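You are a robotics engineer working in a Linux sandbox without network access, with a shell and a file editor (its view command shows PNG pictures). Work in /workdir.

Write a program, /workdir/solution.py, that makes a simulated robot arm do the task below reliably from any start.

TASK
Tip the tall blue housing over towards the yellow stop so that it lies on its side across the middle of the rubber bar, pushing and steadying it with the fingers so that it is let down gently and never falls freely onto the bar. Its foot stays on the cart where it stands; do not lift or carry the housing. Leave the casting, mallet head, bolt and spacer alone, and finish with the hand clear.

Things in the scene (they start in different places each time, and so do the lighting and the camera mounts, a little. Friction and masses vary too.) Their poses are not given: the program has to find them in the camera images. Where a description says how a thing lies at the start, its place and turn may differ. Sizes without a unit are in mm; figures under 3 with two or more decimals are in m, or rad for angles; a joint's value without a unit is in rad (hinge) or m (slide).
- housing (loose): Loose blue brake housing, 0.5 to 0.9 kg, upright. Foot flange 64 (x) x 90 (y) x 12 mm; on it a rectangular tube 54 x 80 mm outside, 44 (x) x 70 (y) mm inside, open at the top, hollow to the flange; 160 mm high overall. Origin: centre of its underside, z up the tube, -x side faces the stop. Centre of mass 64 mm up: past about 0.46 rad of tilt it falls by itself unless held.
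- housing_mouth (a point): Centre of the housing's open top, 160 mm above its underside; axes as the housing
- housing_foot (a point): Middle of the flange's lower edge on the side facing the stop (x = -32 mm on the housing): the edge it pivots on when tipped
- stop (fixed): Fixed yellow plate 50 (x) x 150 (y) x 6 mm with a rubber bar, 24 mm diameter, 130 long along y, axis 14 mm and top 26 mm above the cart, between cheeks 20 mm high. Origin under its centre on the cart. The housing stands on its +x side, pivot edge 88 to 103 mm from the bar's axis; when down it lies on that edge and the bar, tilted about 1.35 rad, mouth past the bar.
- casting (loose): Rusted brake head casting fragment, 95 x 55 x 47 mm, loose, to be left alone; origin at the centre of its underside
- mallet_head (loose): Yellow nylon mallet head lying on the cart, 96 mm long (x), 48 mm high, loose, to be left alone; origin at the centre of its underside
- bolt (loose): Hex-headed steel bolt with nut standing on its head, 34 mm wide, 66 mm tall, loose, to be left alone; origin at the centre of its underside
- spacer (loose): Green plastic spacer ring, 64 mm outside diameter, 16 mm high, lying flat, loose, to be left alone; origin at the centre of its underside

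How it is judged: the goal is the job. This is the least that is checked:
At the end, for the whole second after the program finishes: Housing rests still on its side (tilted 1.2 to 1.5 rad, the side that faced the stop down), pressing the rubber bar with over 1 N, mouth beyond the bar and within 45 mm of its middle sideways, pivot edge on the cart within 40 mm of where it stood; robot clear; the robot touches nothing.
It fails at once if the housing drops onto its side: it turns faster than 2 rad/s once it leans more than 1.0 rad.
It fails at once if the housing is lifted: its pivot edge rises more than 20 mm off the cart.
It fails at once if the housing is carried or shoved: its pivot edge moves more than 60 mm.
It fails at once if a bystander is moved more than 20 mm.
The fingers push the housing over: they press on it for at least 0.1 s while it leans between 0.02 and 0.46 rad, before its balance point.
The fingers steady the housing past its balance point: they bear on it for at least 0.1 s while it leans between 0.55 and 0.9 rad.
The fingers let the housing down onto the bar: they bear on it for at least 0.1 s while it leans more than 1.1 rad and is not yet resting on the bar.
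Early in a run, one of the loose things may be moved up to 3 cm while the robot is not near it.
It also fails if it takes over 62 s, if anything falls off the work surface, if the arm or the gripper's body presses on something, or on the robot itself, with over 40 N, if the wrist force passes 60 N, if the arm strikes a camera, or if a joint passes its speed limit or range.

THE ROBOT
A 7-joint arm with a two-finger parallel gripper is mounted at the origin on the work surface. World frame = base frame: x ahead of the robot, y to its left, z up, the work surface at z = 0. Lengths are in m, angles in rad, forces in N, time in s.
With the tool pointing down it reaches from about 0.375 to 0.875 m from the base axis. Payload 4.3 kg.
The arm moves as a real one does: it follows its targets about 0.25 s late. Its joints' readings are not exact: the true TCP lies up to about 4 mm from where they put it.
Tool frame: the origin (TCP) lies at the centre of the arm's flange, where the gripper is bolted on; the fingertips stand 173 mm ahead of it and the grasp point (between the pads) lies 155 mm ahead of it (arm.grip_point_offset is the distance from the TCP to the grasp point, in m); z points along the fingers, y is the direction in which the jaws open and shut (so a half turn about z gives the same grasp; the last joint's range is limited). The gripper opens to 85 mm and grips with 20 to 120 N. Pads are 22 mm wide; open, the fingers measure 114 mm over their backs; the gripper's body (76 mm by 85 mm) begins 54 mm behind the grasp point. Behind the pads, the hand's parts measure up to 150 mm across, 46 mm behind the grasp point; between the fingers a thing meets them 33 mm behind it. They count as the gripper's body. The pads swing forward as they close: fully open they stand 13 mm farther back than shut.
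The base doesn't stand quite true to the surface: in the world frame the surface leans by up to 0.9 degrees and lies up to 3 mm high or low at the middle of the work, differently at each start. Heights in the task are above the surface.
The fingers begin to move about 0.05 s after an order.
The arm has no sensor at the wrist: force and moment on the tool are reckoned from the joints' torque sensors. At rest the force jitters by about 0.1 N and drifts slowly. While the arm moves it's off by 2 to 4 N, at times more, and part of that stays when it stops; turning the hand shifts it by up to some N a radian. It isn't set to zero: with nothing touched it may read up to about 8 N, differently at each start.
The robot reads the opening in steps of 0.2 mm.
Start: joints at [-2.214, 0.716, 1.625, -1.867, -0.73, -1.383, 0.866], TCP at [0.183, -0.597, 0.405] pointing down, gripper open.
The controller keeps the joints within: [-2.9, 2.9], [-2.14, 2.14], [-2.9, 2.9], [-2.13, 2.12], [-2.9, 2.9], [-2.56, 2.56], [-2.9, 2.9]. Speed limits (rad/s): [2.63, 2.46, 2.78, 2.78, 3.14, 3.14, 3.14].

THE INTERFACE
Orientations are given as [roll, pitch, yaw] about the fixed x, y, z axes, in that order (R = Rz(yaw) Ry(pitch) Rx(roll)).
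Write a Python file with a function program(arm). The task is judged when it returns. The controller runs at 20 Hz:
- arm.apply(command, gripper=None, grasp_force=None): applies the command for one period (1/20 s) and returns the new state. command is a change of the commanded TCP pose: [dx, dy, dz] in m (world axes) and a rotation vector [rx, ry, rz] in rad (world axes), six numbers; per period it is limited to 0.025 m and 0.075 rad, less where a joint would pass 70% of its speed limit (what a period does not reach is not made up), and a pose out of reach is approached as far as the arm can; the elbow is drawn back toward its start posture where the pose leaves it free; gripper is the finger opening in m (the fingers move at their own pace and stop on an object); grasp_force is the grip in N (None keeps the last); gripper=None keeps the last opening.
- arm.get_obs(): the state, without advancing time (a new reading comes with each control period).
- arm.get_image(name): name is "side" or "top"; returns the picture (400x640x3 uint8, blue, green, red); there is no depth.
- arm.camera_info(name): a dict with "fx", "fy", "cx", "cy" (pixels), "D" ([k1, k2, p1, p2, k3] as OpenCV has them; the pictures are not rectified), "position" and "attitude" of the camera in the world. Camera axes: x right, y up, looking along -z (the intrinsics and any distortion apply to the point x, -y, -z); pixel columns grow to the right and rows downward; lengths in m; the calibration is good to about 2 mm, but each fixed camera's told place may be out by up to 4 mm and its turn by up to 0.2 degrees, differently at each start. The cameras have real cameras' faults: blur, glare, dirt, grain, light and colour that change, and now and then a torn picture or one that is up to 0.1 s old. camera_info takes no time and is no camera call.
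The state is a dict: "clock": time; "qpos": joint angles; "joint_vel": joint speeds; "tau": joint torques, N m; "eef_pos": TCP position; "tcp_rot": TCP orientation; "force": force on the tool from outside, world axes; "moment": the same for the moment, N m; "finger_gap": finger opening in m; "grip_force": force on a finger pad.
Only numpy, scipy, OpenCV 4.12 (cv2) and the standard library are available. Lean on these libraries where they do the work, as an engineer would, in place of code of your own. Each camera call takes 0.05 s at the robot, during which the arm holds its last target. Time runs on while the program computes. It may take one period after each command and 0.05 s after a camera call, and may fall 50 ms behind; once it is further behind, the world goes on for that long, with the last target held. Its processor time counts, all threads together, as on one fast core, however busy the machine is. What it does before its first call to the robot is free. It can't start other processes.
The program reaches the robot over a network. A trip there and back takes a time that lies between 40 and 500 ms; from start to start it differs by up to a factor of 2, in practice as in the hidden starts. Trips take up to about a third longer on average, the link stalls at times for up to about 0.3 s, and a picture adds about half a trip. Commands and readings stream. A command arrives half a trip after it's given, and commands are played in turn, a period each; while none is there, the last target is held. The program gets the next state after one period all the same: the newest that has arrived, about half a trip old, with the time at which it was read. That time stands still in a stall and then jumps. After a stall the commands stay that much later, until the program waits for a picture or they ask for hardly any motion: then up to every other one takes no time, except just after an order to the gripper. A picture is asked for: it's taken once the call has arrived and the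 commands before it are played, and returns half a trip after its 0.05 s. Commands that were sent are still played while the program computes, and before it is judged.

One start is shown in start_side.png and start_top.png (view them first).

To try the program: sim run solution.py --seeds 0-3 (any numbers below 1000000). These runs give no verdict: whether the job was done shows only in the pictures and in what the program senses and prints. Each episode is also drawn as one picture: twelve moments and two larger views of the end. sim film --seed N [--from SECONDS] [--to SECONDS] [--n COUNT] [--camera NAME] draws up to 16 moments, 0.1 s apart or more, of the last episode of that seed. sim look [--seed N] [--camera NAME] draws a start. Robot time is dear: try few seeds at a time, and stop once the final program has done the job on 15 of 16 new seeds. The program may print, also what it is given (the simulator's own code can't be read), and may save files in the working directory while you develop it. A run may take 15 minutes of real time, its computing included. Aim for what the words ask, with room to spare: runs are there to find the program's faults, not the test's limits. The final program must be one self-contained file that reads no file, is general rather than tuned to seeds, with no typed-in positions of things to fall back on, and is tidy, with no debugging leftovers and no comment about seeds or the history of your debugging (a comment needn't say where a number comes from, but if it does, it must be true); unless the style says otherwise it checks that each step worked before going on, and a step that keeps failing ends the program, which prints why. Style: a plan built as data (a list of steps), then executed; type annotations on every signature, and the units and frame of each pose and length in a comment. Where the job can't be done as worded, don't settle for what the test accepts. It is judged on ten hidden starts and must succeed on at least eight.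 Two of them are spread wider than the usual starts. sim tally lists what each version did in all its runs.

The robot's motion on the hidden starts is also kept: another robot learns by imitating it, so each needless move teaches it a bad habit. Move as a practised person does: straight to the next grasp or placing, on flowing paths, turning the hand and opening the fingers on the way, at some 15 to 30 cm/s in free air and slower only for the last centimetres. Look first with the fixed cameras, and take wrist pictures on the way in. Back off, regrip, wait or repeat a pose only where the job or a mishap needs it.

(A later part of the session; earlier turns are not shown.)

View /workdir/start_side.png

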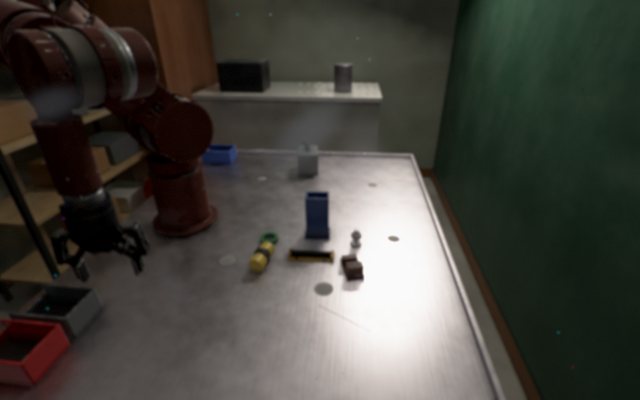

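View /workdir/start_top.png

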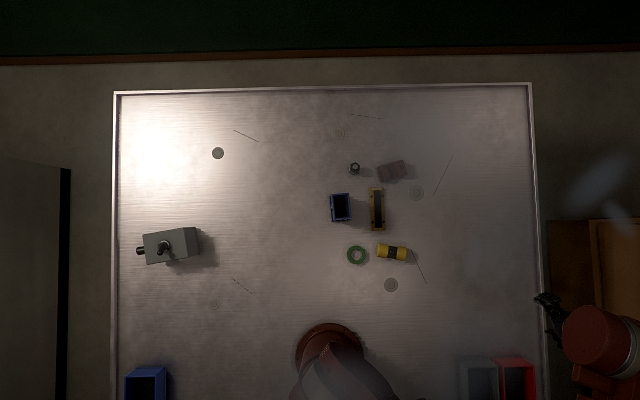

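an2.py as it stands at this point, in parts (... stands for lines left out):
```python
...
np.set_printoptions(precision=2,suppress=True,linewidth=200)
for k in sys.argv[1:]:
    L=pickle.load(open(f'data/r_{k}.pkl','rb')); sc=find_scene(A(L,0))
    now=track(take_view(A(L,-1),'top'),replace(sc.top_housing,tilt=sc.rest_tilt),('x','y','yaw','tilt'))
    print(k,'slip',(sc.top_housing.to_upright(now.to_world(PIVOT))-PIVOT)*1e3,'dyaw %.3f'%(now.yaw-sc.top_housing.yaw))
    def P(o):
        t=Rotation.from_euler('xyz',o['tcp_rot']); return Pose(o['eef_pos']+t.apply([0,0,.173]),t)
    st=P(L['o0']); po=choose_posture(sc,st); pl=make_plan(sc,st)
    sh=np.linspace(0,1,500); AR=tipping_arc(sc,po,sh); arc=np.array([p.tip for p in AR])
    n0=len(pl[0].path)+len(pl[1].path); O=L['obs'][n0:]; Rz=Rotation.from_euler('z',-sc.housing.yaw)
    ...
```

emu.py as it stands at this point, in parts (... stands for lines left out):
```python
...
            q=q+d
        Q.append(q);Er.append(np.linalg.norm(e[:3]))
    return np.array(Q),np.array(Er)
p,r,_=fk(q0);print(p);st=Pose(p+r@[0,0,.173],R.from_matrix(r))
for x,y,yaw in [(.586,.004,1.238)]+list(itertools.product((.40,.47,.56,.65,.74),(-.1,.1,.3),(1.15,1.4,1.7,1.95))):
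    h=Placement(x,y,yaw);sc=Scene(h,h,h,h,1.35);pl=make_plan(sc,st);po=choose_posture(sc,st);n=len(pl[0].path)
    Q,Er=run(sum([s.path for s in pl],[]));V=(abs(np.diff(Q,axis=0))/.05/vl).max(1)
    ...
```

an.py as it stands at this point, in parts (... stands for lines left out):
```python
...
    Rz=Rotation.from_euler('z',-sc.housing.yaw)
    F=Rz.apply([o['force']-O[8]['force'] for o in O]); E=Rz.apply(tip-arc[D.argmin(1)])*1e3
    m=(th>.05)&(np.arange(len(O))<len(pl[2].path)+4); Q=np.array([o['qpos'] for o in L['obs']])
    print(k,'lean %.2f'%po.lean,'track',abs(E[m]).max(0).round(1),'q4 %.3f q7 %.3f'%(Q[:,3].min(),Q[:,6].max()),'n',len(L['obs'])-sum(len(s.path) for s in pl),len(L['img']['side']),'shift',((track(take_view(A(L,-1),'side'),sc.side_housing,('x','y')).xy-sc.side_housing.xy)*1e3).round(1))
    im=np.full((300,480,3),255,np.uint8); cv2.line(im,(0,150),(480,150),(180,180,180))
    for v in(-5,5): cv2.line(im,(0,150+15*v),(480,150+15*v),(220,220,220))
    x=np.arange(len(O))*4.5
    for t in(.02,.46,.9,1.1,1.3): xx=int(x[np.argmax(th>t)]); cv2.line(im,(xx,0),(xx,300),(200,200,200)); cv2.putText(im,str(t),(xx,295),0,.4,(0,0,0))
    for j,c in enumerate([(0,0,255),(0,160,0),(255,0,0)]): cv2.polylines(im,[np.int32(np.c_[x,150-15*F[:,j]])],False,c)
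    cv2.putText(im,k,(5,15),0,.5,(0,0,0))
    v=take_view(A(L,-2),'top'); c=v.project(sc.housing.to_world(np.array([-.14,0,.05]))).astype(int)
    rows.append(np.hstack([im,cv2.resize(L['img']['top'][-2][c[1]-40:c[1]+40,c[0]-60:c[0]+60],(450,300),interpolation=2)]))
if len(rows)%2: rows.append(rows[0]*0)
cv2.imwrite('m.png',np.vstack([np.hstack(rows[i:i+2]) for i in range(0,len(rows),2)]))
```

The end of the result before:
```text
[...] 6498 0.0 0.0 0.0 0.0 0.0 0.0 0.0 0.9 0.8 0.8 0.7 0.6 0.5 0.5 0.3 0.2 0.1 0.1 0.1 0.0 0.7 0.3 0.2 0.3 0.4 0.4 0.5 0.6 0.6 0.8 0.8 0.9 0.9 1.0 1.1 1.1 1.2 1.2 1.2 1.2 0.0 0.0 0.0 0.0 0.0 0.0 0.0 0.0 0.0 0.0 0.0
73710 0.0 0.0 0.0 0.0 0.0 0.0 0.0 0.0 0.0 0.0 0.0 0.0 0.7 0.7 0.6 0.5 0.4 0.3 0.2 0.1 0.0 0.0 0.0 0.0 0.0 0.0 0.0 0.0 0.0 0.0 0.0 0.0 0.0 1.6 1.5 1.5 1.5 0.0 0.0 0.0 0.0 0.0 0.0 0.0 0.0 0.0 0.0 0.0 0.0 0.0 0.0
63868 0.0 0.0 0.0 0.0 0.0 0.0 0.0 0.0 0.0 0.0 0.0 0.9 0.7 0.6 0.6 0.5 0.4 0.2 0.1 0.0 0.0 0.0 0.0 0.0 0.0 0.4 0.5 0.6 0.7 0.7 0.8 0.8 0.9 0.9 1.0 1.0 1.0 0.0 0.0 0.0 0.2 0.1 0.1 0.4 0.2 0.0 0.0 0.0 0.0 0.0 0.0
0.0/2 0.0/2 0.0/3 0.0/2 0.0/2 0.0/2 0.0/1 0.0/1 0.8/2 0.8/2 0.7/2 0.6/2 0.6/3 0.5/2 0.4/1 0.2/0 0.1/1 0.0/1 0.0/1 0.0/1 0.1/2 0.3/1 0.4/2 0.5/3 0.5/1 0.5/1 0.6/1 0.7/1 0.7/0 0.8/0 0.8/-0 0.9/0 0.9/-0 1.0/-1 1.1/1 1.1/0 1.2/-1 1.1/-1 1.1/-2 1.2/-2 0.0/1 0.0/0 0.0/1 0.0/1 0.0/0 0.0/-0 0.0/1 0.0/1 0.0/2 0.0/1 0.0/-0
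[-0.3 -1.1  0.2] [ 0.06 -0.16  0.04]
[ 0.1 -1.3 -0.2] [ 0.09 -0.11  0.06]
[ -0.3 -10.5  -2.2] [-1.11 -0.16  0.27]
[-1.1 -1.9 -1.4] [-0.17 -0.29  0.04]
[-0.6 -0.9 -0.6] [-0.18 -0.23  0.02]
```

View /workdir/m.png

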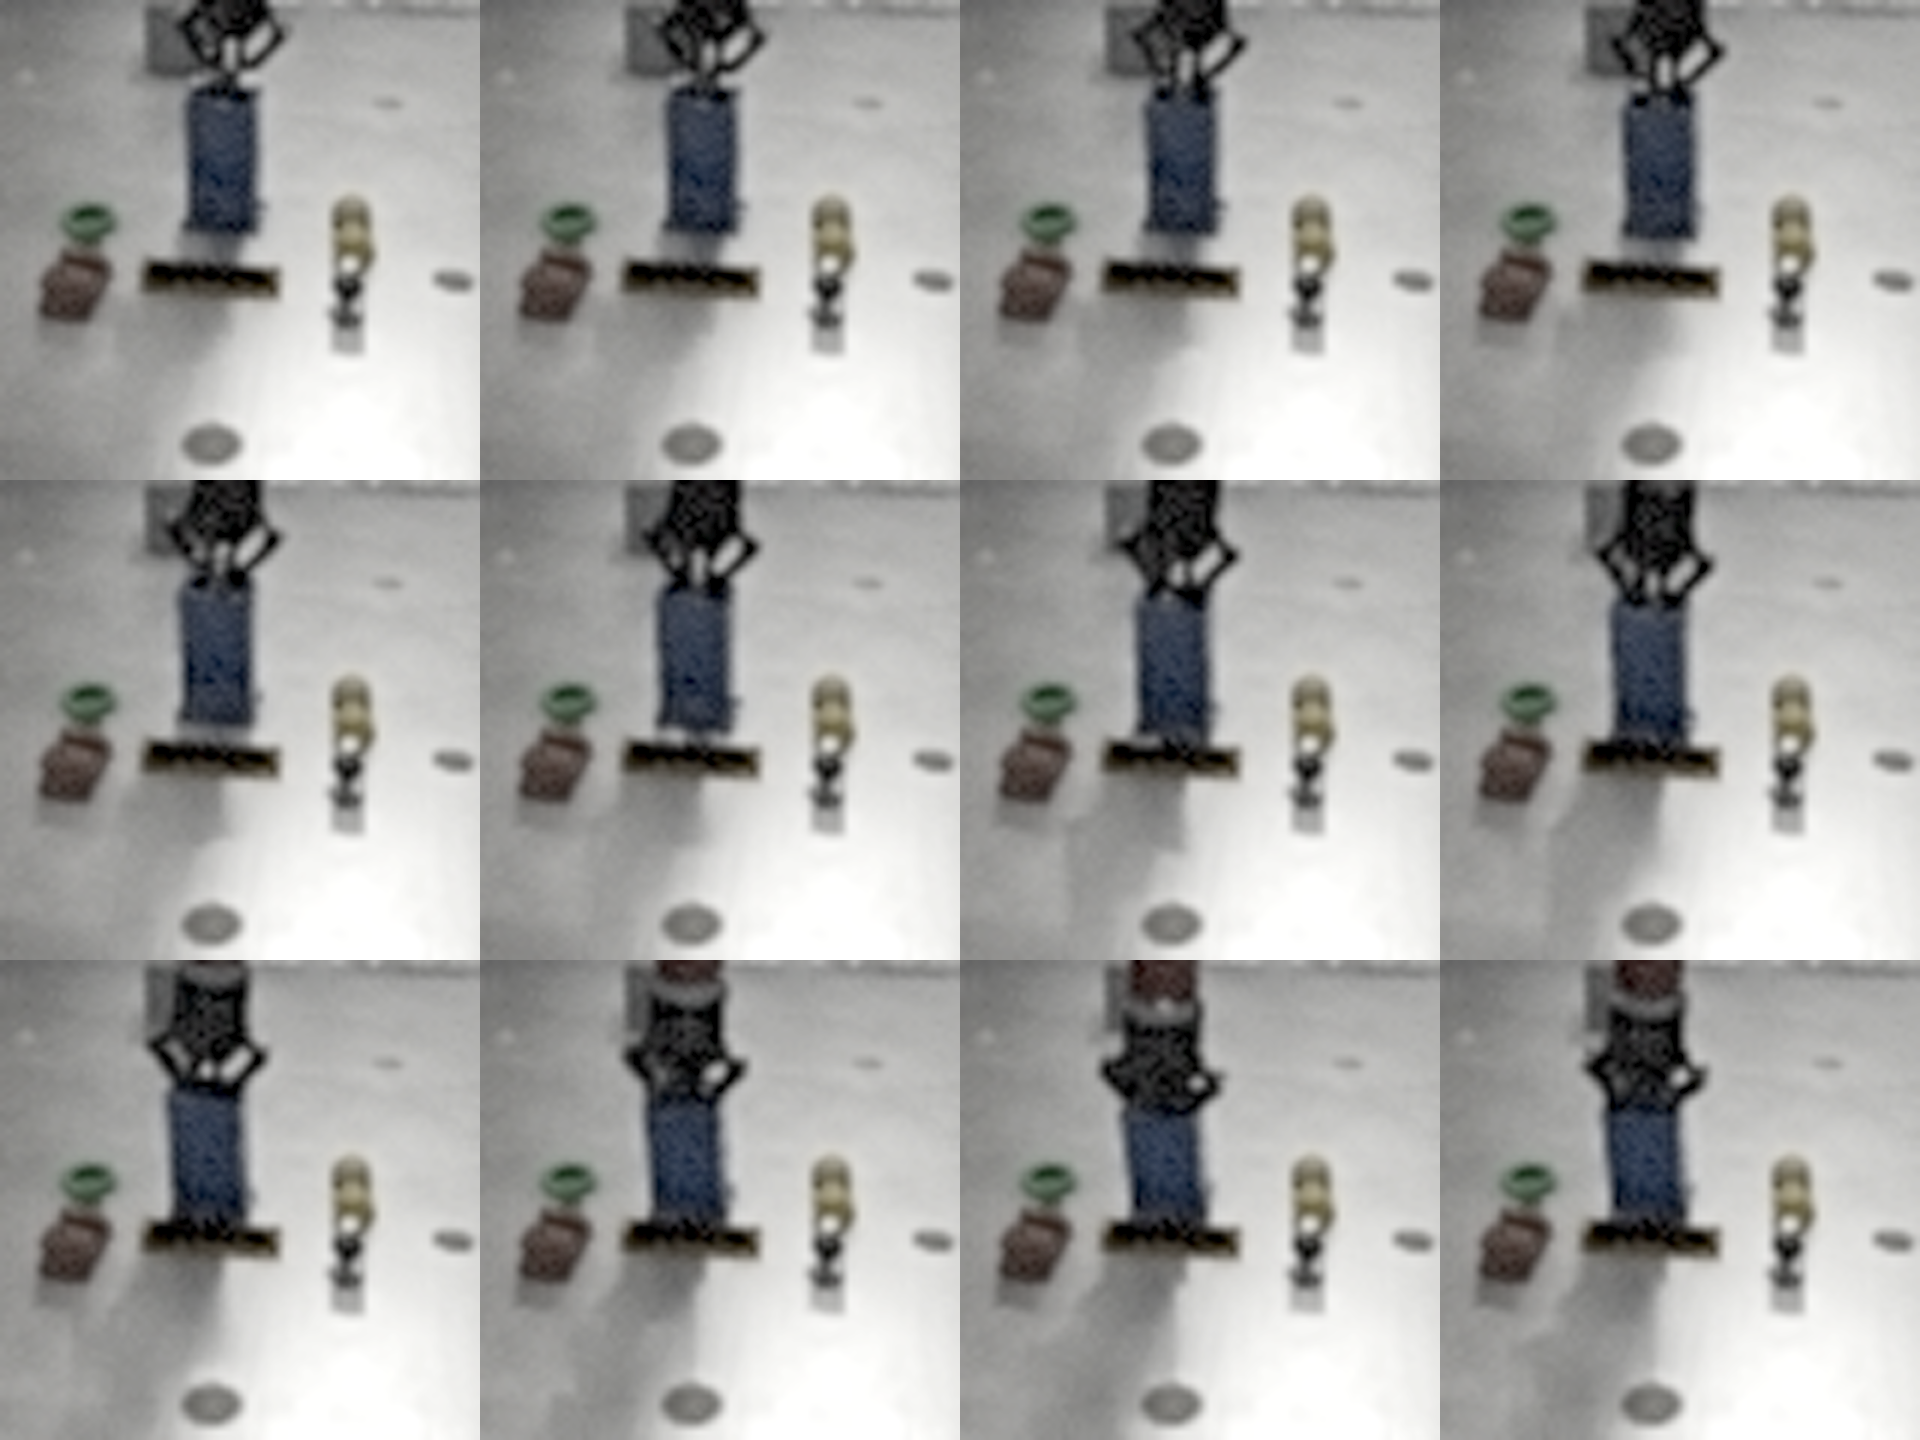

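```bash
cd /workdir; cp solution.py v5.py; python3 - <<'E'
s=open('solution.py').read()
s='''"""Tip the blue housing onto the rubber bar.

The fingers straddle the housing's back wall at the mouth, loosely, without clamping it.
The outer finger pushes the housing to its balance point; beyond that the wall rests on
the inner finger, which lets it down round its pivot edge. If the foot starts to skid, the
wall cocks between the fingers, and the turning hand tips the housing all the same.
"""
'''+s[s.index('from __future__'):]
s=s.replace('from contextlib','from collections import deque\nfrom contextlib')
s=s.replace("PAD_WIDTH = 0.022  # m, along tool x\n","").replace("FINGERTIPS_WIDTH = 0.030  # m, along tool y, about, over both nearly shut fingers\n","")
s=s.replace("BAR_RADIUS = 0.012\n","WALL = (TUBE[0] - BORE[0]) / 2\nBACK_RIM = MOUTH + [BORE[0] / 2, 0.0, 0.0]  # middle of the back wall's inner top edge\nBAR_RADIUS = 0.012\n")
s=s.replace("look: tuple[float, float]  # rough (blueness, darkness) against the cart","look: tuple[float, ...]  # rough blueness and, if dependable, darkness against the cart").replace("look: tuple[float, float])","look: tuple[float, ...])")
s=s.replace('''STOP = [
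''','''LYING_HOUSING = [replace(face, look=face.look[:1]) for face in HOUSING]  # its side catches the light
UPPER_TUBE = box(*TUBE[:2], 0.6 * TUBE[2], TUBE[2], ())  # away from reflections in the cart
STOP = [
''')
s=s.replace('''guess: Placement, free: tuple[str, ...]) -> Placement:
    """Adjust the free fields of the guess until evenly coloured faces, under
    smoothly varying light, explain the picture best."""''','''guess: Placement, free: tuple[str, ...],
           focus: list[Face] | None = None) -> Placement:
    """Adjust the free fields of the guess until evenly coloured faces, under smoothly
    varying light, best explain the picture around the focus (default: the whole part)."""''').replace('''    quads = outlines(view, part, guess)
    pixels = window(view, quads, 6)''','''    quads = outlines(view, focus or part, guess)
    pixels = window(view, quads, 6)''')
a=s.index('def track(');b=s.index('@dataclass(frozen=True)\nclass Scene')
s=s[:a]+'''def sight_from_side(view: View, expected: Placement) -> Placement:
    """The upright housing as the side camera places it, near where it is expected."""
    return refine(view, HOUSING, search([view], HOUSING, [expected], 0.06), ("x", "y"), UPPER_TUBE)


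'''+s[b:]
s=s.replace('track(side, from_top, ("x", "y"))','sight_from_side(side, from_top)').replace('track(take_view(arm, "top"), from_top, ("x", "y"))','refine(take_view(arm, "top"), HOUSING, rough, ("x", "y", "yaw"))').replace('track(take_view(hand.arm, "side"), scene.side_housing, ("x", "y"))','sight_from_side(take_view(hand.arm, "side"), scene.side_housing)')

s=s.replace("FINGER_GAP = 0.003  # m\n","JAW_DELAY = 4  # periods by which jaw orders are held back, as the arm runs later than the jaws\n")
s=s.replace("    turn: Rotation  # tool axes -> world\n","    turn: Rotation  # tool axes -> world\n    gap: float  # m between the pads\n")
s=s.replace("    return [Pose(tip, turn) for tip, turn in zip(tips, turns)]","    gaps = np.interp(done, [0, 1], [start.gap, end.gap])\n    return [Pose(*fields) for fields in zip(tips, turns, gaps)]")
s=s.replace('''        self.arm = arm
        self.target = self.measured()
''','''        self.arm = arm
        self.target = self.measured()
        self.gaps = deque([self.target.gap], maxlen=JAW_DELAY + 1)  # m
        self.pad_loads = deque([0.0], maxlen=round(2.0 / PERIOD))  # N, over the last 2 s
''').replace("FINGER_LENGTH]), turn)",'FINGER_LENGTH]), turn, state["finger_gap"])')
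s=s.replace('''            self.arm.apply(self.target.change_to(pose), gripper=FINGER_GAP)
''','''            self.gaps.append(pose.gap)
            state = self.arm.apply(self.target.change_to(pose), gripper=self.gaps[0], grasp_force=20.0)
            self.pad_loads.append(state["grip_force"])
''')
a=s.index('def check_entered');b=s.index('def execute')
s=s[:a]+'''def check_straddling(hand: Hand, scene: Scene) -> None:
    """The fingers, which have met nothing, are centred on the back wall."""
    offset = scene.housing.to_upright(hand.measured().tip)[0] - BACK_RIM[0] - WALL / 2  # m
    if abs(offset) > 0.008:
        raise Setback("the fingers have strayed from the back wall")


def check_handed_over(hand: Hand, scene: Scene) -> None:
    """The pads have borne the housing on its way down, and the bar has taken it off them."""
    if max(hand.pad_loads) < TOUCH:
        raise Failure("the pads did not feel the housing's weight")
    if hand.pad_loads[-1] > TOUCH:
        hand.move([hand.target] * 6)
    if hand.pad_loads[-1] > TOUCH:
        raise Failure("the housing still rests on the fingers")


def check_finished(hand: Hand, scene: Scene) -> None:
    """The housing lies across the bar with its foot where it stood, and the hand is clear."""
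    def lying() -> str:
        top = take_view(hand.arm, "top")
        rough = search([top], LYING_HOUSING, [replace(scene.top_housing, tilt=scene.rest_tilt)], 0.06)
        now = refine(top, LYING_HOUSING, rough, ("x", "y", "yaw", "tilt"))
        slip = np.linalg.norm(now.to_world(PIVOT) - scene.top_housing.to_world(PIVOT))  # m
        mouth = scene.stop.to_upright(now.to_world(MOUTH))  # m, stop frame
        seen = (f"tilt {now.tilt:.2f} rad, foot moved {slip * 1000:.0f} mm, mouth "
                f"{-mouth[0] * 1000:.0f} mm past the bar and {abs(mouth[1]) * 1000:.0f} mm aside")
        if not (1.2 < now.tilt < 1.5 and slip < 0.04 and mouth[0] < 0 and abs(mouth[1]) < 0.045):
            raise Failure(f"the housing does not lie as it should: {seen}")
        return seen

    outcome = insist(lying)
    rim = replace(scene.housing, tilt=scene.rest_tilt).to_world(BACK_RIM)  # m, world
    if np.linalg.norm(hand.measured().tip - rim) < 0.05 or hand.pad_loads[-1] > TOUCH:
        raise Failure("the hand is still at the housing")
    print(f"Done: {outcome}.")


# ---------------------------------------------------------------- planning

TRAVEL_SPEED = 0.28  # m/s
HOVER = 0.020  # m, fingertips above the mouth before they enter
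OVERLAP = 0.028  # m, from the fingertips back to the rim when the push begins
ENTRY_PLAY = 0.014  # m, from each pad to the wall on the way in
BEND_RADIUS = 0.66  # m from the base axis, of the point that draws the travel outwards
WRIST_RADIUS = (0.58, 0.83)  # m from the base axis, between a folded and a stretched elbow
LEANS = np.linspace(-0.48, 0.48, 13)  # rad, choices for Posture.lean
LAST_LAGS = (0.40, 0.52, 0.64)  # rad, choices for Posture.last_lag
ATTEMPTS = 3


@dataclass(frozen=True)
class Step:
    name: str
    path: list[Pose]  # one pose for each control period
    force_limit: float  # N, change of force that stops the step
    check: Callable[[Hand, Scene], None]  # raises Failure unless the step worked
    escape: Callable[[int], list[Pose]]  # way to free air, given how many poses were sent


@dataclass(frozen=True)
class Posture:
    """How the hand is held on the back wall."""

    yaw: float  # rad about the housing's z axis, a quarter turn either way
    lean: float  # rad about the housing's x axis; positive takes the wrist towards its -y
    last_lag: float  # rad, hand tipped less than the housing when that is on the bar


def astride(housing: Placement, posture: Posture, lag: float, overlap: float,
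            inner_play: float, outer_play: float) -> Pose:
    """Hand pose astride the back wall, tipped lag (rad) less than the housing. The inner pad
    reaches overlap (m) past the rim; the plays (m, housing x) part each pad from the wall."""
    held = Rotation.from_euler("xzx", [np.pi, posture.yaw, posture.lean])
    aslant = Rotation.from_euler("y", lag)
    gap = (WALL + inner_play + outer_play + overlap * max(np.sin(lag), 0)) / np.cos(lag)  # m
    from_rim = aslant.apply(held.apply([0, 0, overlap]) + [gap / 2, 0, 0]) - [inner_play, 0, 0]
    return Pose(housing.to_world(BACK_RIM + from_rim),
                Rotation.from_euler("yz", [lag - housing.tilt, housing.yaw]) * held, gap)


def tipping_arc(scene: Scene, posture: Posture, shares: Array) -> list[Pose]:
    """Hand poses at the given shares of the housing's way down to the bar."""
    # The jaws are narrow until past the balance point, so that the housing cannot rock, and
    # the pads slide up the wall, never down it, so that they cannot wedge it on the cart.
    # Then the hand tips less than the housing, and the jaws open to leave it on the bar.
    keys = np.array([
        # housing's tilt (rad), then lag (rad), overlap (m) and plays (m) as for astride
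        [0.00, 0.00, OVERLAP, 0.008, 0.008],
        [0.10, -0.03, OVERLAP - 0.001, 0.0015, 0.002],
        [0.50, 0.00, OVERLAP - 0.004, 0.0015, 0.002],
        [0.70, 0.05, OVERLAP - 0.004, 0.001, 0.006],
        [scene.rest_tilt, posture.last_lag, OVERLAP - 0.005, 0.010, 0.011],
    ])
    hold = PchipInterpolator(keys[:, 0], keys[:, 1:])
    return [astride(replace(scene.housing, tilt=tilt), posture, *hold(tilt))
            for tilt in scene.rest_tilt * shares]


def choose_posture(scene: Scene) -> Posture:
    """The plainest posture that keeps the wrist within the elbow's range while tipping."""
    # Tool x points away from the base, which keeps the last joint mid-range.
    yaw = np.copysign(np.pi / 2, -scene.housing.to_upright(np.zeros(3))[1])

    def strain(posture: Posture) -> float:
        arc = tipping_arc(scene, posture, np.linspace(0, 1, 4))
        radii = np.linalg.norm([pose.behind(HAND_LENGTH)[:2] for pose in arc], axis=1)  # m
        outside = np.abs(radii - np.clip(radii, *WRIST_RADIUS)).max()  # m
        return outside + 0.08 * abs(posture.lean) + 0.08 * posture.last_lag

    return min((Posture(yaw, lean, lag) for lean in LEANS for lag in LAST_LAGS), key=strain)


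def make_plan(scene: Scene, start: Pose) -> list[Step]:
    """The whole job, from the start pose."""
    posture = choose_posture(scene)
    hover = astride(scene.housing, posture, 0.0, OVERLAP, ENTRY_PLAY, ENTRY_PLAY)
    hover = replace(hover, tip=hover.tip + (OVERLAP + HOVER) * UP)
    # The way there bends round the base: a chord would fold the elbow to its limit.
    bend = (start.tip + hover.tip) / 2 + 0.05 * UP  # m, world
    bend[:2] *= max(1.0, BEND_RADIUS / np.linalg.norm(bend[:2]))
    travel = sweep(start, [bend, hover.tip + 0.08 * UP, hover.tip + 0.07 * UP], hover,
                   TRAVEL_SPEED, 0.6)
    arc = tipping_arc(scene, posture, progress(4.0, 0.7, 1.0))
    entry = sweep(hover, [], replace(arc[0], gap=hover.gap), 0.07, 0.2)

    # Out along the tube's axis, then up.
    axis = replace(scene.housing, tilt=scene.rest_tilt).to_world(PIVOT + UP) - scene.housing.to_world(PIVOT)
    way_out = [arc[-1].tip + length * axis for length in (0.025, 0.05, 0.07, 0.075)]  # m, world
    raised = astride(replace(scene.housing, tilt=scene.rest_tilt), posture, posture.last_lag + 0.3, 0, 0, 0)
    leave = sweep(arc[-1], way_out, Pose(way_out[-1] + 0.08 * UP, raised.turn, arc[-1].gap), 0.16, 0.6)

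    def back_out(sent: int) -> list[Pose]:
        return leave if sent == len(arc) else (entry + arc[:sent])[::-1]

    return [
        Step("travel to the mouth", travel, 25.0, check_above_mouth, lambda sent: []),
        Step("straddle the back wall", entry, 15.0, check_straddling, lambda sent: entry[:sent][::-1]),
        Step("tip the housing and let it down", arc, 25.0, check_handed_over, back_out),
        Step("draw the hand clear", leave, np.inf, check_finished, lambda sent: []),
    ]


'''+s[b:]
s=s.replace("checking\n\n","checking\n\nTOUCH = 0.15  # N on a pad that counts as contact\n\n\n")
s=s.replace("Pose(away.apply(raised), here.turn)","replace(here, tip=away.apply(raised))")
open('solution.py','w').write(s)
e=open('emu.py').read()
e=e.replace('choose_posture(sc,st)','choose_posture(sc)').replace('R.from_matrix(r))\n','R.from_matrix(r),.085)\n')
open('emu.py','w').write(e)
for f in('an.py','an2.py'):
    e=open(f).read().replace('choose_posture(sc,st)','choose_posture(sc)').replace('.173]),t)','.173]),t,o["finger_gap"])').replace("track(take_view(A(L,-1),'side'),sc.side_housing,('x','y'))","sight_from_side(take_view(A(L,-1),'side'),sc.side_housing)").replace("track(take_view(A(L,-1),'top'),","refine(take_view(A(L,-1),'top'),HOUSING,")
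    e=e.replace("    cv2.putText(im,k,","    cv2.polylines(im,[np.int32(np.c_[x,280-50*np.array([o['grip_force'] for o in O])])],False,(0,0,0),2)\n    cv2.putText(im,k,").replace("['top'][-2]","['top'][-1]")
    open(f,'w').write(e)
E
sed -i 's/choose_posture(scene, start)/choose_posture(scene)/' mk.sh
python3 emu.py | cut -c1-200
cat > sh.py <<'E'
import pickle,glob
from solution import *
from tv import A,draw
D=[];ims=[]
for f in sorted(glob.glob('data/[rg]_*.pkl')):
    L=pickle.load(open(f,'rb')); sc=find_scene(A(L,0)); b=take_view(A(L,1),'side')
    n=sight_from_side(b,sc.side_housing); D.append((sc.side_housing.xy-sc.top_housing.xy)*1e3)
    print(f[-10:],D[-1].round(1),((n.xy-sc.side_housing.xy)*1e3).round(1)); ims.append(draw(b,[(HOUSING,n)],n.to_world(MOUTH*.8),6,22))
print(np.mean(D,0),np.std(D,0))
while len(ims)%7: ims.append(ims[0]*0)
cv2.imwrite('m2.png',np.vstack([np.hstack(ims[i:i+7]) for i in range(0,len(ims),7)]))
E
python3 sh.py
```

View /workdir/m2.png

```text
[ 0.18 -0.6   0.4 ]
0.586 0.004 1.238 lean 0.08 lag 0.40 v 0.24 0.18 err 0.1 q7 0.45 1.33 q4 -2.12 -1.87 q6 -1.07 [-0.88  0.88  1.58 -1.99 -0.85 -1.33  1.33] [-1.66  1.48  1.68 -1.96 -0.59 -1.18  0.45]
0.4 -0.1 1.15 lean 0.48 lag 0.40 v 0.21 0.17 err 0.1 q7 0.25 1.14 q4 -2.13 -1.78 q6 -1.38 [-1.21  0.87  1.62 -2.11 -0.48 -1.45  1.14] [-1.83  1.46  1.61 -1.82 -0.43 -1.71  0.25]
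0.4 -0.1 1.4 lean 0.48 lag 0.40 v 0.23 0.15 err 0.1 q7 0.13 1.01 q4 -2.13 -1.55 q6 -1.38 [-1.15  0.89  1.64 -2.13 -0.52 -1.52  1.01] [-1.61  1.49  1.61 -1.6  -0.48 -1.93  0.14]
0.4 -0.1 1.7 lean 0.48 lag 0.40 v 0.28 0.23 err 0.1 q7 -0.06 0.87 q4 -2.13 -1.28 q6 -1.38 [-0.93  0.67  1.32 -2.13 -0.49 -1.38  0.59] [-1.35  1.51  1.63 -1.37 -0.58 -2.18 -0.01]
0.4 -0.1 1.95 lean 0.48 lag 0.40 v 0.79 0.35 err 0.1 q7 -0.28 0.87 q4 -2.13 -1.08 q6 -1.26 [-0.67  0.55  1.   -2.13 -0.48 -1.26  0.27] [-1.15  1.53  1.64 -1.2  -0.7  -2.36 -0.17]
0.4 0.1 1.15 lean 0.48 lag 0.40 v 0.25 0.40 err 0.1 q7 -0.29 1.42 q4 -2.13 -1.87 q6 -0.97 [-0.83  0.77  1.52 -2.13 -0.35 -1.21  1.35] [-1.42  0.97  1.06 -2.13  0.06 -1.04 -0.22]
0.4 0.1 1.4 lean 0.48 lag 0.40 v 0.26 0.35 err 0.1 q7 0.32 1.31 q4 -2.13 -1.87 q6 -1.11 [-0.8   0.88  1.64 -2.12 -0.45 -1.38  1.3 ] [-1.55  1.44  1.62 -2.04 -0.41 -1.48  0.36]
0.4 0.1 1.7 lean 0.48 lag 0.40 v 0.28 0.16 err 0.1 q7 0.25 1.14 q4 -2.13 -1.73 q6 -1.38 [-0.72  0.91  1.66 -2.12 -0.5  -1.49  1.14] [-1.29  1.49  1.64 -1.77 -0.45 -1.78  0.25]
0.4 0.1 1.95 lean 0.48 lag 0.40 v 0.30 0.20 err 0.1 q7 0.12 0.98 q4 -2.13 -1.50 q6 -1.38 [-0.63  0.85  1.59 -2.13 -0.52 -1.5   0.93] [-1.07  1.51  1.64 -1.56 -0.51 -2.    0.13]
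0.4 0.3 1.15 lean 0.48 lag 0.40 v 0.24 0.72 err 0.1 q7 -0.92 1.71 q4 -2.13 -1.87 q6 -0.77 [-0.47  0.91  1.57 -1.99 -0.46 -1.21  1.71] [-0.56  0.85  0.3  -2.13  0.86 -0.95 -0.92]
0.4 0.3 1.4 lean 0.48 lag 0.40 v 0.25 0.59 err 0.1 q7 -0.17 1.55 q4 -2.13 -1.87 q6 -0.86 [-0.4   0.96  1.58 -1.92 -0.5  -1.37  1.55] [-0.97  0.98  1.07 -2.13  0.16 -0.88 -0.16]
0.4 0.3 1.7 lean 0.48 lag 0.40 v 0.26 0.18 err 0.1 q7 0.48 1.35 q4 -2.07 -1.82 q6 -1.31 [-0.31  1.01  1.59 -1.87 -0.55 -1.52  1.35] [-1.08  1.5   1.67 -1.97 -0.46 -1.43  0.48]
0.4 0.3 1.95 lean 0.32 lag 0.40 v 0.39 0.17 err 0.1 q7 0.35 1.24 q4 -2.13 -1.80 q6 -1.25 [-0.3   0.93  1.64 -2.01 -0.65 -1.46  1.24] [-0.97  1.5   1.68 -1.83 -0.5  -1.53  0.35]
0.47 -0.1 1.15 lean 0.32 lag 0.40 v 0.21 0.17 err 0.1 q7 0.29 1.18 q4 -2.10 -1.78 q6 -1.32 [-1.15  0.87  1.61 -2.06 -0.61 -1.4   1.18] [-1.81  1.47  1.64 -1.82 -0.47 -1.55  0.29]
0.47 -0.1 1.4 lean 0.32 lag 0.40 v 0.22 0.15 err 0.1 q7 0.14 1.01 q4 -2.08 -1.49 q6 -1.38 [-1.12  0.88  1.64 -2.08 -0.65 -1.47  1.01] [-1.58  1.49  1.65 -1.55 -0.51 -1.82  0.15]
0.47 -0.1 1.7 lean 0.32 lag 0.40 v 0.24 0.14 err 0.1 q7 -0.09 0.87 q4 -2.12 -1.13 q6 -1.38 [-1.09  0.89  1.67 -2.12 -0.69 -1.53  0.81] [-1.31  1.52  1.67 -1.22 -0.61 -2.12 -0.04]
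0.47 -0.1 1.95 lean 0.32 lag 0.52 v 0.25 0.32 err 0.1 q7 -0.31 0.87 q4 -2.13 -0.99 q6 -1.33 [-0.95  0.67  1.4  -2.13 -0.64 -1.33  0.44] [-1.11  1.48  1.66 -1.11 -0.77 -2.24 -0.2 ]
0.47 0.1 1.15 lean 0.48 lag 0.40 v 0.22 0.41 err 0.1 q7 0.34 1.41 q4 -2.13 -1.87 q6 -1.02 [-0.8   0.94  1.57 -1.94 -0.49 -1.41  1.41] [-1.62  1.41  1.61 -2.13 -0.4  -1.24  0.46]
0.47 0.1 1.4 lean 0.40 lag 0.40 v 0.24 0.17 err 0.1 q7 0.39 1.28 q4 -2.10 -1.87 q6 -1.30 [-0.75  0.92  1.6  -1.99 -0.56 -1.45  1.28] [-1.48  1.48  1.65 -1.93 -0.46 -1.47  0.39]
0.47 0.1 1.7 lean 0.32 lag 0.40 v 0.27 0.16 err 0.1 q7 0.23 1.11 q4 -2.08 -1.63 q6 -1.38 [-0.72  0.9   1.65 -2.07 -0.64 -1.46  1.11] [-1.28  1.5   1.66 -1.68 -0.5  -1.71  0.23]
0.47 0.1 1.95 lean 0.32 lag 0.40 v 0.28 0.14 err 0.1 q7 0.06 0.94 q4 -2.09 -1.34 q6 -1.38 [-0.69  0.91  1.68 -2.09 -0.67 -1.52  0.94] [-1.05  1.52  1.67 -1.41 -0.55 -1.97  0.09]
0.47 0.3 1.15 lean 0.48 lag 0.40 v 0.22 0.66 err 0.1 q7 -0.41 1.65 q4 -2.13 -1.73 q6 -0.72 [-0.43  1.01  1.54 -1.79 -0.54 -1.37  1.64] [-0.88  0.9   0.85 -2.13  0.51 -0.75 -0.41]
0.47 0.3 1.4 lean 0.48 lag 0.40 v 0.23 0.20 err 0.1 q7 0.62 1.48 q4 -2.13 -1.67 q6 -1.06 [-0.36  1.05  1.55 -1.72 -0.58 -1.52  1.47] [-1.21  1.48  1.66 -2.12 -0.49 -1.15  0.62]
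0.47 0.3 1.7 lean 0.24 lag 0.40 v 0.27 0.18 err 0.1 q7 0.49 1.36 q4 -2.12 -1.84 q6 -1.16 [-0.34  0.95  1.6  -1.91 -0.73 -1.44  1.36] [-1.13  1.49  1.69 -1.99 -0.55 -1.26  0.49]
0.47 0.3 1.95 lean 0.08 lag 0.40 v 0.61 0.17 err 0.1 q7 0.34 1.26 q4 -2.13 -1.79 q6 -1.04 [-0.37  0.88  1.65 -2.08 -0.84 -1.33  1.25] [-1.03  1.51  1.7  -1.83 -0.57 -1.37  0.35]
0.56 -0.1 1.15 lean 0.08 lag 0.40 v 0.22 0.18 err 0.1 q7 0.36 1.26 q4 -2.11 -1.84 q6 -1.13 [-1.09  0.86  1.59 -2.04 -0.83 -1.31  1.26] [-1.8   1.48  1.68 -1.87 -0.56 -1.29  0.36]
0.56 -0.1 1.4 lean 0.08 lag 0.40 v 0.23 0.15 err 0.1 q7 0.16 1.06 q4 -2.06 -1.49 q6 -1.30 [-1.09  0.88  1.63 -2.06 -0.85 -1.34  1.06] [-1.58  1.51  1.68 -1.54 -0.56 -1.6   0.18]
0.56 -0.1 1.7 lean 0.08 lag 0.52 v 0.23 0.14 err 0.1 q7 -0.07 0.87 q4 -2.09 -1.15 q6 -1.38 [-1.1   0.9   1.67 -2.09 -0.87 -1.38  0.8 ] [-1.3   1.47  1.69 -1.24 -0.67 -1.88 -0.02]
0.56 -0.1 1.95 lean 0.00 lag 0.64 v 0.53 0.25 err 0.1 q7 -0.27 0.87 q4 -2.13 -1.05 q6 -0.96 [-0.97  0.58  1.29 -2.13 -0.7  -0.96  0.33] [-1.16  1.43  1.68 -1.15 -0.78 -1.93 -0.18]
0.56 0.1 1.15 lean 0.32 lag 0.40 v 0.22 0.18 err 0.1 q7 0.57 1.41 q4 -2.13 -1.74 q6 -1.08 [-0.71  0.97  1.54 -1.8  -0.67 -1.46  1.41] [-1.57  1.47  1.67 -2.08 -0.53 -1.14  0.57]
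0.56 0.1 1.4 lean 0.16 lag 0.40 v 0.24 0.18 err 0.1 q7 0.43 1.31 q4 -2.08 -1.87 q6 -1.15 [-0.72  0.91  1.59 -1.96 -0.78 -1.39  1.31] [-1.48  1.48  1.68 -1.92 -0.55 -1.27  0.43]
0.56 0.1 1.7 lean 0.08 lag 0.40 v 0.26 0.15 err 0.1 q7 0.22 1.11 q4 -2.08 -1.57 q6 -1.28 [-0.74  0.89  1.64 -2.06 -0.85 -1.36  1.11] [-1.28  1.51  1.69 -1.62 -0.56 -1.54  0.23]
0.56 0.1 1.95 lean 0.08 lag 0.40 v 0.26 0.14 err 0.1 q7 -0.00 0.90 q4 -2.09 -1.18 q6 -1.36 [-0.75  0.91  1.67 -2.08 -0.87 -1.39  0.9 ] [-1.03  1.53  1.71 -1.27 -0.61 -1.85  0.04]
0.56 0.3 1.15 lean 0.48 lag 0.40 v 0.22 0.31 err 0.1 q7 0.46 1.57 q4 -2.13 -1.44 q6 -0.78 [-0.35  1.12  1.53 -1.48 -0.64 -1.58  1.54] [-1.17  1.27  1.47 -2.13 -0.32 -0.79  0.52]
0.56 0.3 1.4 lean 0.24 lag 0.40 v 0.25 0.19 err 0.1 q7 0.70 1.46 q4 -2.13 -1.60 q6 -0.93 [-0.32  1.03  1.53 -1.66 -0.79 -1.52  1.46] [-1.22  1.46  1.67 -2.11 -0.64 -0.98  0.7 ]
0.56 0.3 1.7 lean 0.00 lag 0.40 v 0.45 0.18 err 0.1 q7 0.52 1.37 q4 -2.13 -1.84 q6 -1.01 [-0.36  0.94  1.57 -1.92 -0.97 -1.37  1.37] [-1.15  1.5   1.7  -1.96 -0.67 -1.08  0.52]
0.56 0.3 1.95 lean 0.00 lag 0.40 v 0.48 0.16 err 0.1 q7 0.28 1.14 q4 -2.13 -1.56 q6 -1.04 [-0.37  0.95  1.6  -1.94 -0.98 -1.39  1.14] [-0.94  1.53  1.71 -1.6  -0.61 -1.42  0.28]
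0.65 -0.1 1.15 lean 0.00 lag 0.40 v 0.23 0.17 err 0.1 q7 0.40 1.23 q4 -1.96 -1.74 q6 -1.11 [-0.96  0.94  1.53 -1.85 -0.97 -1.38  1.23] [-1.67  1.5   1.68 -1.77 -0.62 -1.21  0.4 ]
0.65 -0.1 1.4 lean 0.00 lag 0.40 v 0.23 0.14 err 0.1 q7 0.16 1.01 q4 -1.96 -1.32 q6 -1.31 [-0.98  0.96  1.56 -1.87 -0.98 -1.39  1.01] [-1.45  1.53  1.7  -1.38 -0.61 -1.57  0.17]
0.65 -0.1 1.7 lean -0.16 lag 0.52 v 0.22 0.14 err 0.1 q7 -0.08 0.87 q4 -2.08 -1.09 q6 -1.22 [-1.1   0.93  1.64 -2.08 -1.09 -1.22  0.83] [-1.28  1.49  1.72 -1.19 -0.71 -1.68 -0.02]
0.65 -0.1 1.95 lean -0.24 lag 0.64 v 0.22 0.32 err 0.1 q7 -0.34 0.87 q4 -2.13 -0.88 q6 -0.89 [-1.11  0.75  1.46 -2.13 -0.99 -0.89  0.49] [-1.12  1.47  1.72 -1.02 -0.8  -1.79 -0.23]
0.65 0.1 1.15 lean 0.08 lag 0.40 v 0.24 0.25 err 0.1 q7 0.67 1.45 q4 -2.13 -1.67 q6 -0.75 [-0.64  0.98  1.51 -1.74 -0.91 -1.43  1.45] [-1.53  1.42  1.64 -2.11 -0.68 -0.86  0.68]
0.65 0.1 1.4 lean 0.00 lag 0.40 v 0.24 0.17 err 0.1 q7 0.47 1.29 q4 -2.05 -1.77 q6 -1.06 [-0.66  0.96  1.54 -1.85 -0.98 -1.39  1.29] [-1.41  1.5   1.69 -1.85 -0.65 -1.14  0.47]
0.65 0.1 1.7 lean 0.00 lag 0.40 v 0.24 0.14 err 0.1 q7 0.17 1.03 q4 -2.05 -1.33 q6 -1.32 [-0.68  0.97  1.58 -1.87 -0.99 -1.41  1.02] [-1.15  1.53  1.71 -1.39 -0.62 -1.57  0.18]
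0.65 0.1 1.95 lean -0.16 lag 0.40 v 0.24 0.14 err 0.1 q7 -0.06 0.92 q4 -2.13 -1.05 q6 -1.15 [-0.79  0.94  1.64 -2.08 -1.1  -1.23  0.9 ] [-1.02  1.55  1.75 -1.16 -0.66 -1.7   0.  ]
0.65 0.3 1.15 lean 0.32 lag 0.40 v 0.24 0.21 err 0.1 q7 0.87 1.52 q4 -2.13 -1.21 q6 -0.82 [-0.26  1.16  1.52 -1.27 -0.84 -1.68  1.47] [-1.19  1.45  1.64 -2.1  -0.71 -0.82  0.87]
0.65 0.3 1.4 lean 0.00 lag 0.40 v 0.26 0.19 err 0.1 q7 0.82 1.46 q4 -2.13 -1.54 q6 -0.70 [-0.28  1.04  1.5  -1.62 -1.04 -1.48  1.46] [-1.19  1.43  1.63 -2.11 -0.84 -0.74  0.83]
0.65 0.3 1.7 lean 0.00 lag 0.40 v 0.26 0.16 err 0.1 q7 0.43 1.25 q4 -2.13 -1.57 q6 -1.16 [-0.3   1.04  1.53 -1.64 -1.05 -1.5   1.19] [-1.01  1.52  1.7  -1.66 -0.67 -1.23  0.43]
0.65 0.3 1.95 lean 0.00 lag 0.40 v 0.26 0.14 err 0.1 q7 0.15 1.08 q4 -2.13 -1.15 q6 -1.21 [-0.31  1.05  1.55 -1.67 -1.06 -1.5   0.96] [-0.77  1.55  1.74 -1.21 -0.66 -1.61  0.17]
0.74 -0.1 1.15 lean 0.00 lag 0.40 v 0.23 0.16 err 0.1 q7 0.38 1.14 q4 -1.94 -1.44 q6 -1.20 [-0.8   1.06  1.48 -1.52 -1.06 -1.51  1.1 ] [-1.49  1.51  1.69 -1.53 -0.66 -1.27  0.38]
0.74 -0.1 1.4 lean -0.08 lag 0.40 v 0.23 0.14 err 0.1 q7 0.12 1.02 q4 -1.97 -1.10 q6 -1.32 [-0.86  1.04  1.51 -1.66 -1.11 -1.42  0.93] [-1.3   1.54  1.73 -1.17 -0.67 -1.56  0.15]
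0.74 -0.1 1.7 lean -0.48 lag 0.40 v 0.50 0.23 err 0.2 q7 -0.09 1.00 q4 -2.13 -1.06 q6 -0.80 [-1.1   0.97  1.53 -2.13 -1.49 -0.93  1.  ] [-1.31  1.6   1.77 -1.18 -0.69 -1.41 -0.02]
0.74 -0.1 1.95 lean -0.48 lag 0.64 v 0.33 0.21 err 0.2 q7 -0.41 0.87 q4 -2.13 -0.70 q6 -0.90 [-1.18  1.06  1.63 -2.1  -1.38 -0.96  0.62] [-1.09  1.51  1.77 -0.91 -0.82 -1.61 -0.28]
0.74 0.1 1.15 lean 0.00 lag 0.40 v 0.24 0.18 err 0.1 q7 0.73 1.37 q4 -2.02 -1.42 q6 -0.84 [-0.52  1.07  1.47 -1.49 -1.06 -1.52  1.35] [-1.41  1.46  1.64 -1.97 -0.79 -0.84  0.74]
0.74 0.1 1.4 lean 0.00 lag 0.40 v 0.24 0.16 err 0.1 q7 0.41 1.20 q4 -2.02 -1.45 q6 -1.19 [-0.54  1.07  1.49 -1.52 -1.07 -1.53  1.12] [-1.24  1.52  1.69 -1.57 -0.67 -1.25  0.41]
0.74 0.1 1.7 lean -0.16 lag 0.40 v 0.24 0.14 err 0.1 q7 0.12 1.07 q4 -2.09 -1.17 q6 -1.23 [-0.64  1.03  1.53 -1.77 -1.17 -1.35  0.97] [-1.07  1.55  1.74 -1.24 -0.68 -1.48  0.15]
0.74 0.1 1.95 lean -0.48 lag 0.40 v 0.79 0.21 err 0.1 q7 -0.06 1.03 q4 -2.13 -1.11 q6 -0.62 [-0.83  0.96  1.51 -2.13 -1.49 -0.92  1.03] [-1.07  1.6   1.77 -1.22 -0.7  -1.39  0.01]
0.74 0.3 1.15 lean 0.08 lag 0.40 v 0.30 0.28 err 0.1 q7 0.87 1.53 q4 -2.13 -1.03 q6 -0.58 [-0.15  1.17  1.48 -1.12 -1.09 -1.68  1.4 ] [-1.13  1.4   1.57 -2.11 -1.01 -0.58  1.11]
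0.74 0.3 1.4 lean 0.00 lag 0.40 v 0.26 0.18 err 0.1 q7 0.72 1.40 q4 -2.10 -1.17 q6 -0.90 [-0.18  1.14  1.47 -1.26 -1.14 -1.62  1.24] [-1.07  1.48  1.65 -1.83 -0.81 -0.9   0.72]
0.74 0.3 1.7 lean 0.00 lag 0.40 v 0.26 0.15 err 0.1 q7 0.32 1.22 q4 -2.11 -1.22 q6 -1.26 [-0.19  1.14  1.49 -1.29 -1.14 -1.62  0.97] [-0.83  1.54  1.72 -1.29 -0.69 -1.4   0.32]
0.74 0.3 1.95 lean -0.32 lag 0.40 v 0.77 0.14 err 0.1 q7 0.15 1.10 q4 -2.13 -1.22 q6 -0.80 [-0.39  1.06  1.52 -1.79 -1.36 -1.25  1.03] [-0.83  1.57  1.75 -1.28 -0.73 -1.3   0.18]
_93474.pkl [  3. -12.] [-0.1 -0. ]
_12774.pkl [  6.8 -11.7] [-0.1  0.2]
_17335.pkl [-2.  -3.2] [0.  0.1]
4_7867.pkl [-3.   4.8] [ 0. -0.]
_73710.pkl [-1.   1.6] [0.3 0.7]
_46956.pkl [1.9 3.1] [ 0.  -0.1]
_59599.pkl [3.3 7. ] [-0.1  0.2]
_38833.pkl [-2.6 10.2] [0. 0.]
_41612.pkl [-1.7 12.5] [ 0.1 -0.2]
_63868.pkl [-9.1 -1.3] [-0.1  0. ]
_30134.pkl [-0.6 -9.3] [ 0.1 -0.1]
_49664.pkl [5.4 0. ] [ 0.1 -0. ]
_25328.pkl [-7.   6.7] [-0.   0.3]
_98701.pkl [-3.1 -4.1] [ 0. -0.]
_12774.pkl [  6.7 -11.6] [-0.1  0.8]
_17335.pkl [-1.9 -3.3] [-0.   0.4]
_31679.pkl [ -4.6 -10. ] [-0.1  2. ]
_53143.pkl [-0.5 -5.4] [0.2 3. ]
_54656.pkl [  4.5 -13.7] [ 0.3 -5.4]
_59220.pkl [ 3.9 -6.8] [ 0.3 -4.7]
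_63868.pkl [-9.4 -1.2] [ 0.  -0.2]
r_6498.pkl [-5.9  3.1] [-0.   1.9]
_72601.pkl [3.7 6.9] [ 0.  -1.1]
_73710.pkl [-0.7  2.5] [-0.3 -3.7]
_78331.pkl [-1.6  6.6] [-0.2  0.5]
_93474.pkl [  3.1 -12. ] [-0.2  0.8]
[-0.47237859 -1.55905461] [4.45086797 7.56531685]
```

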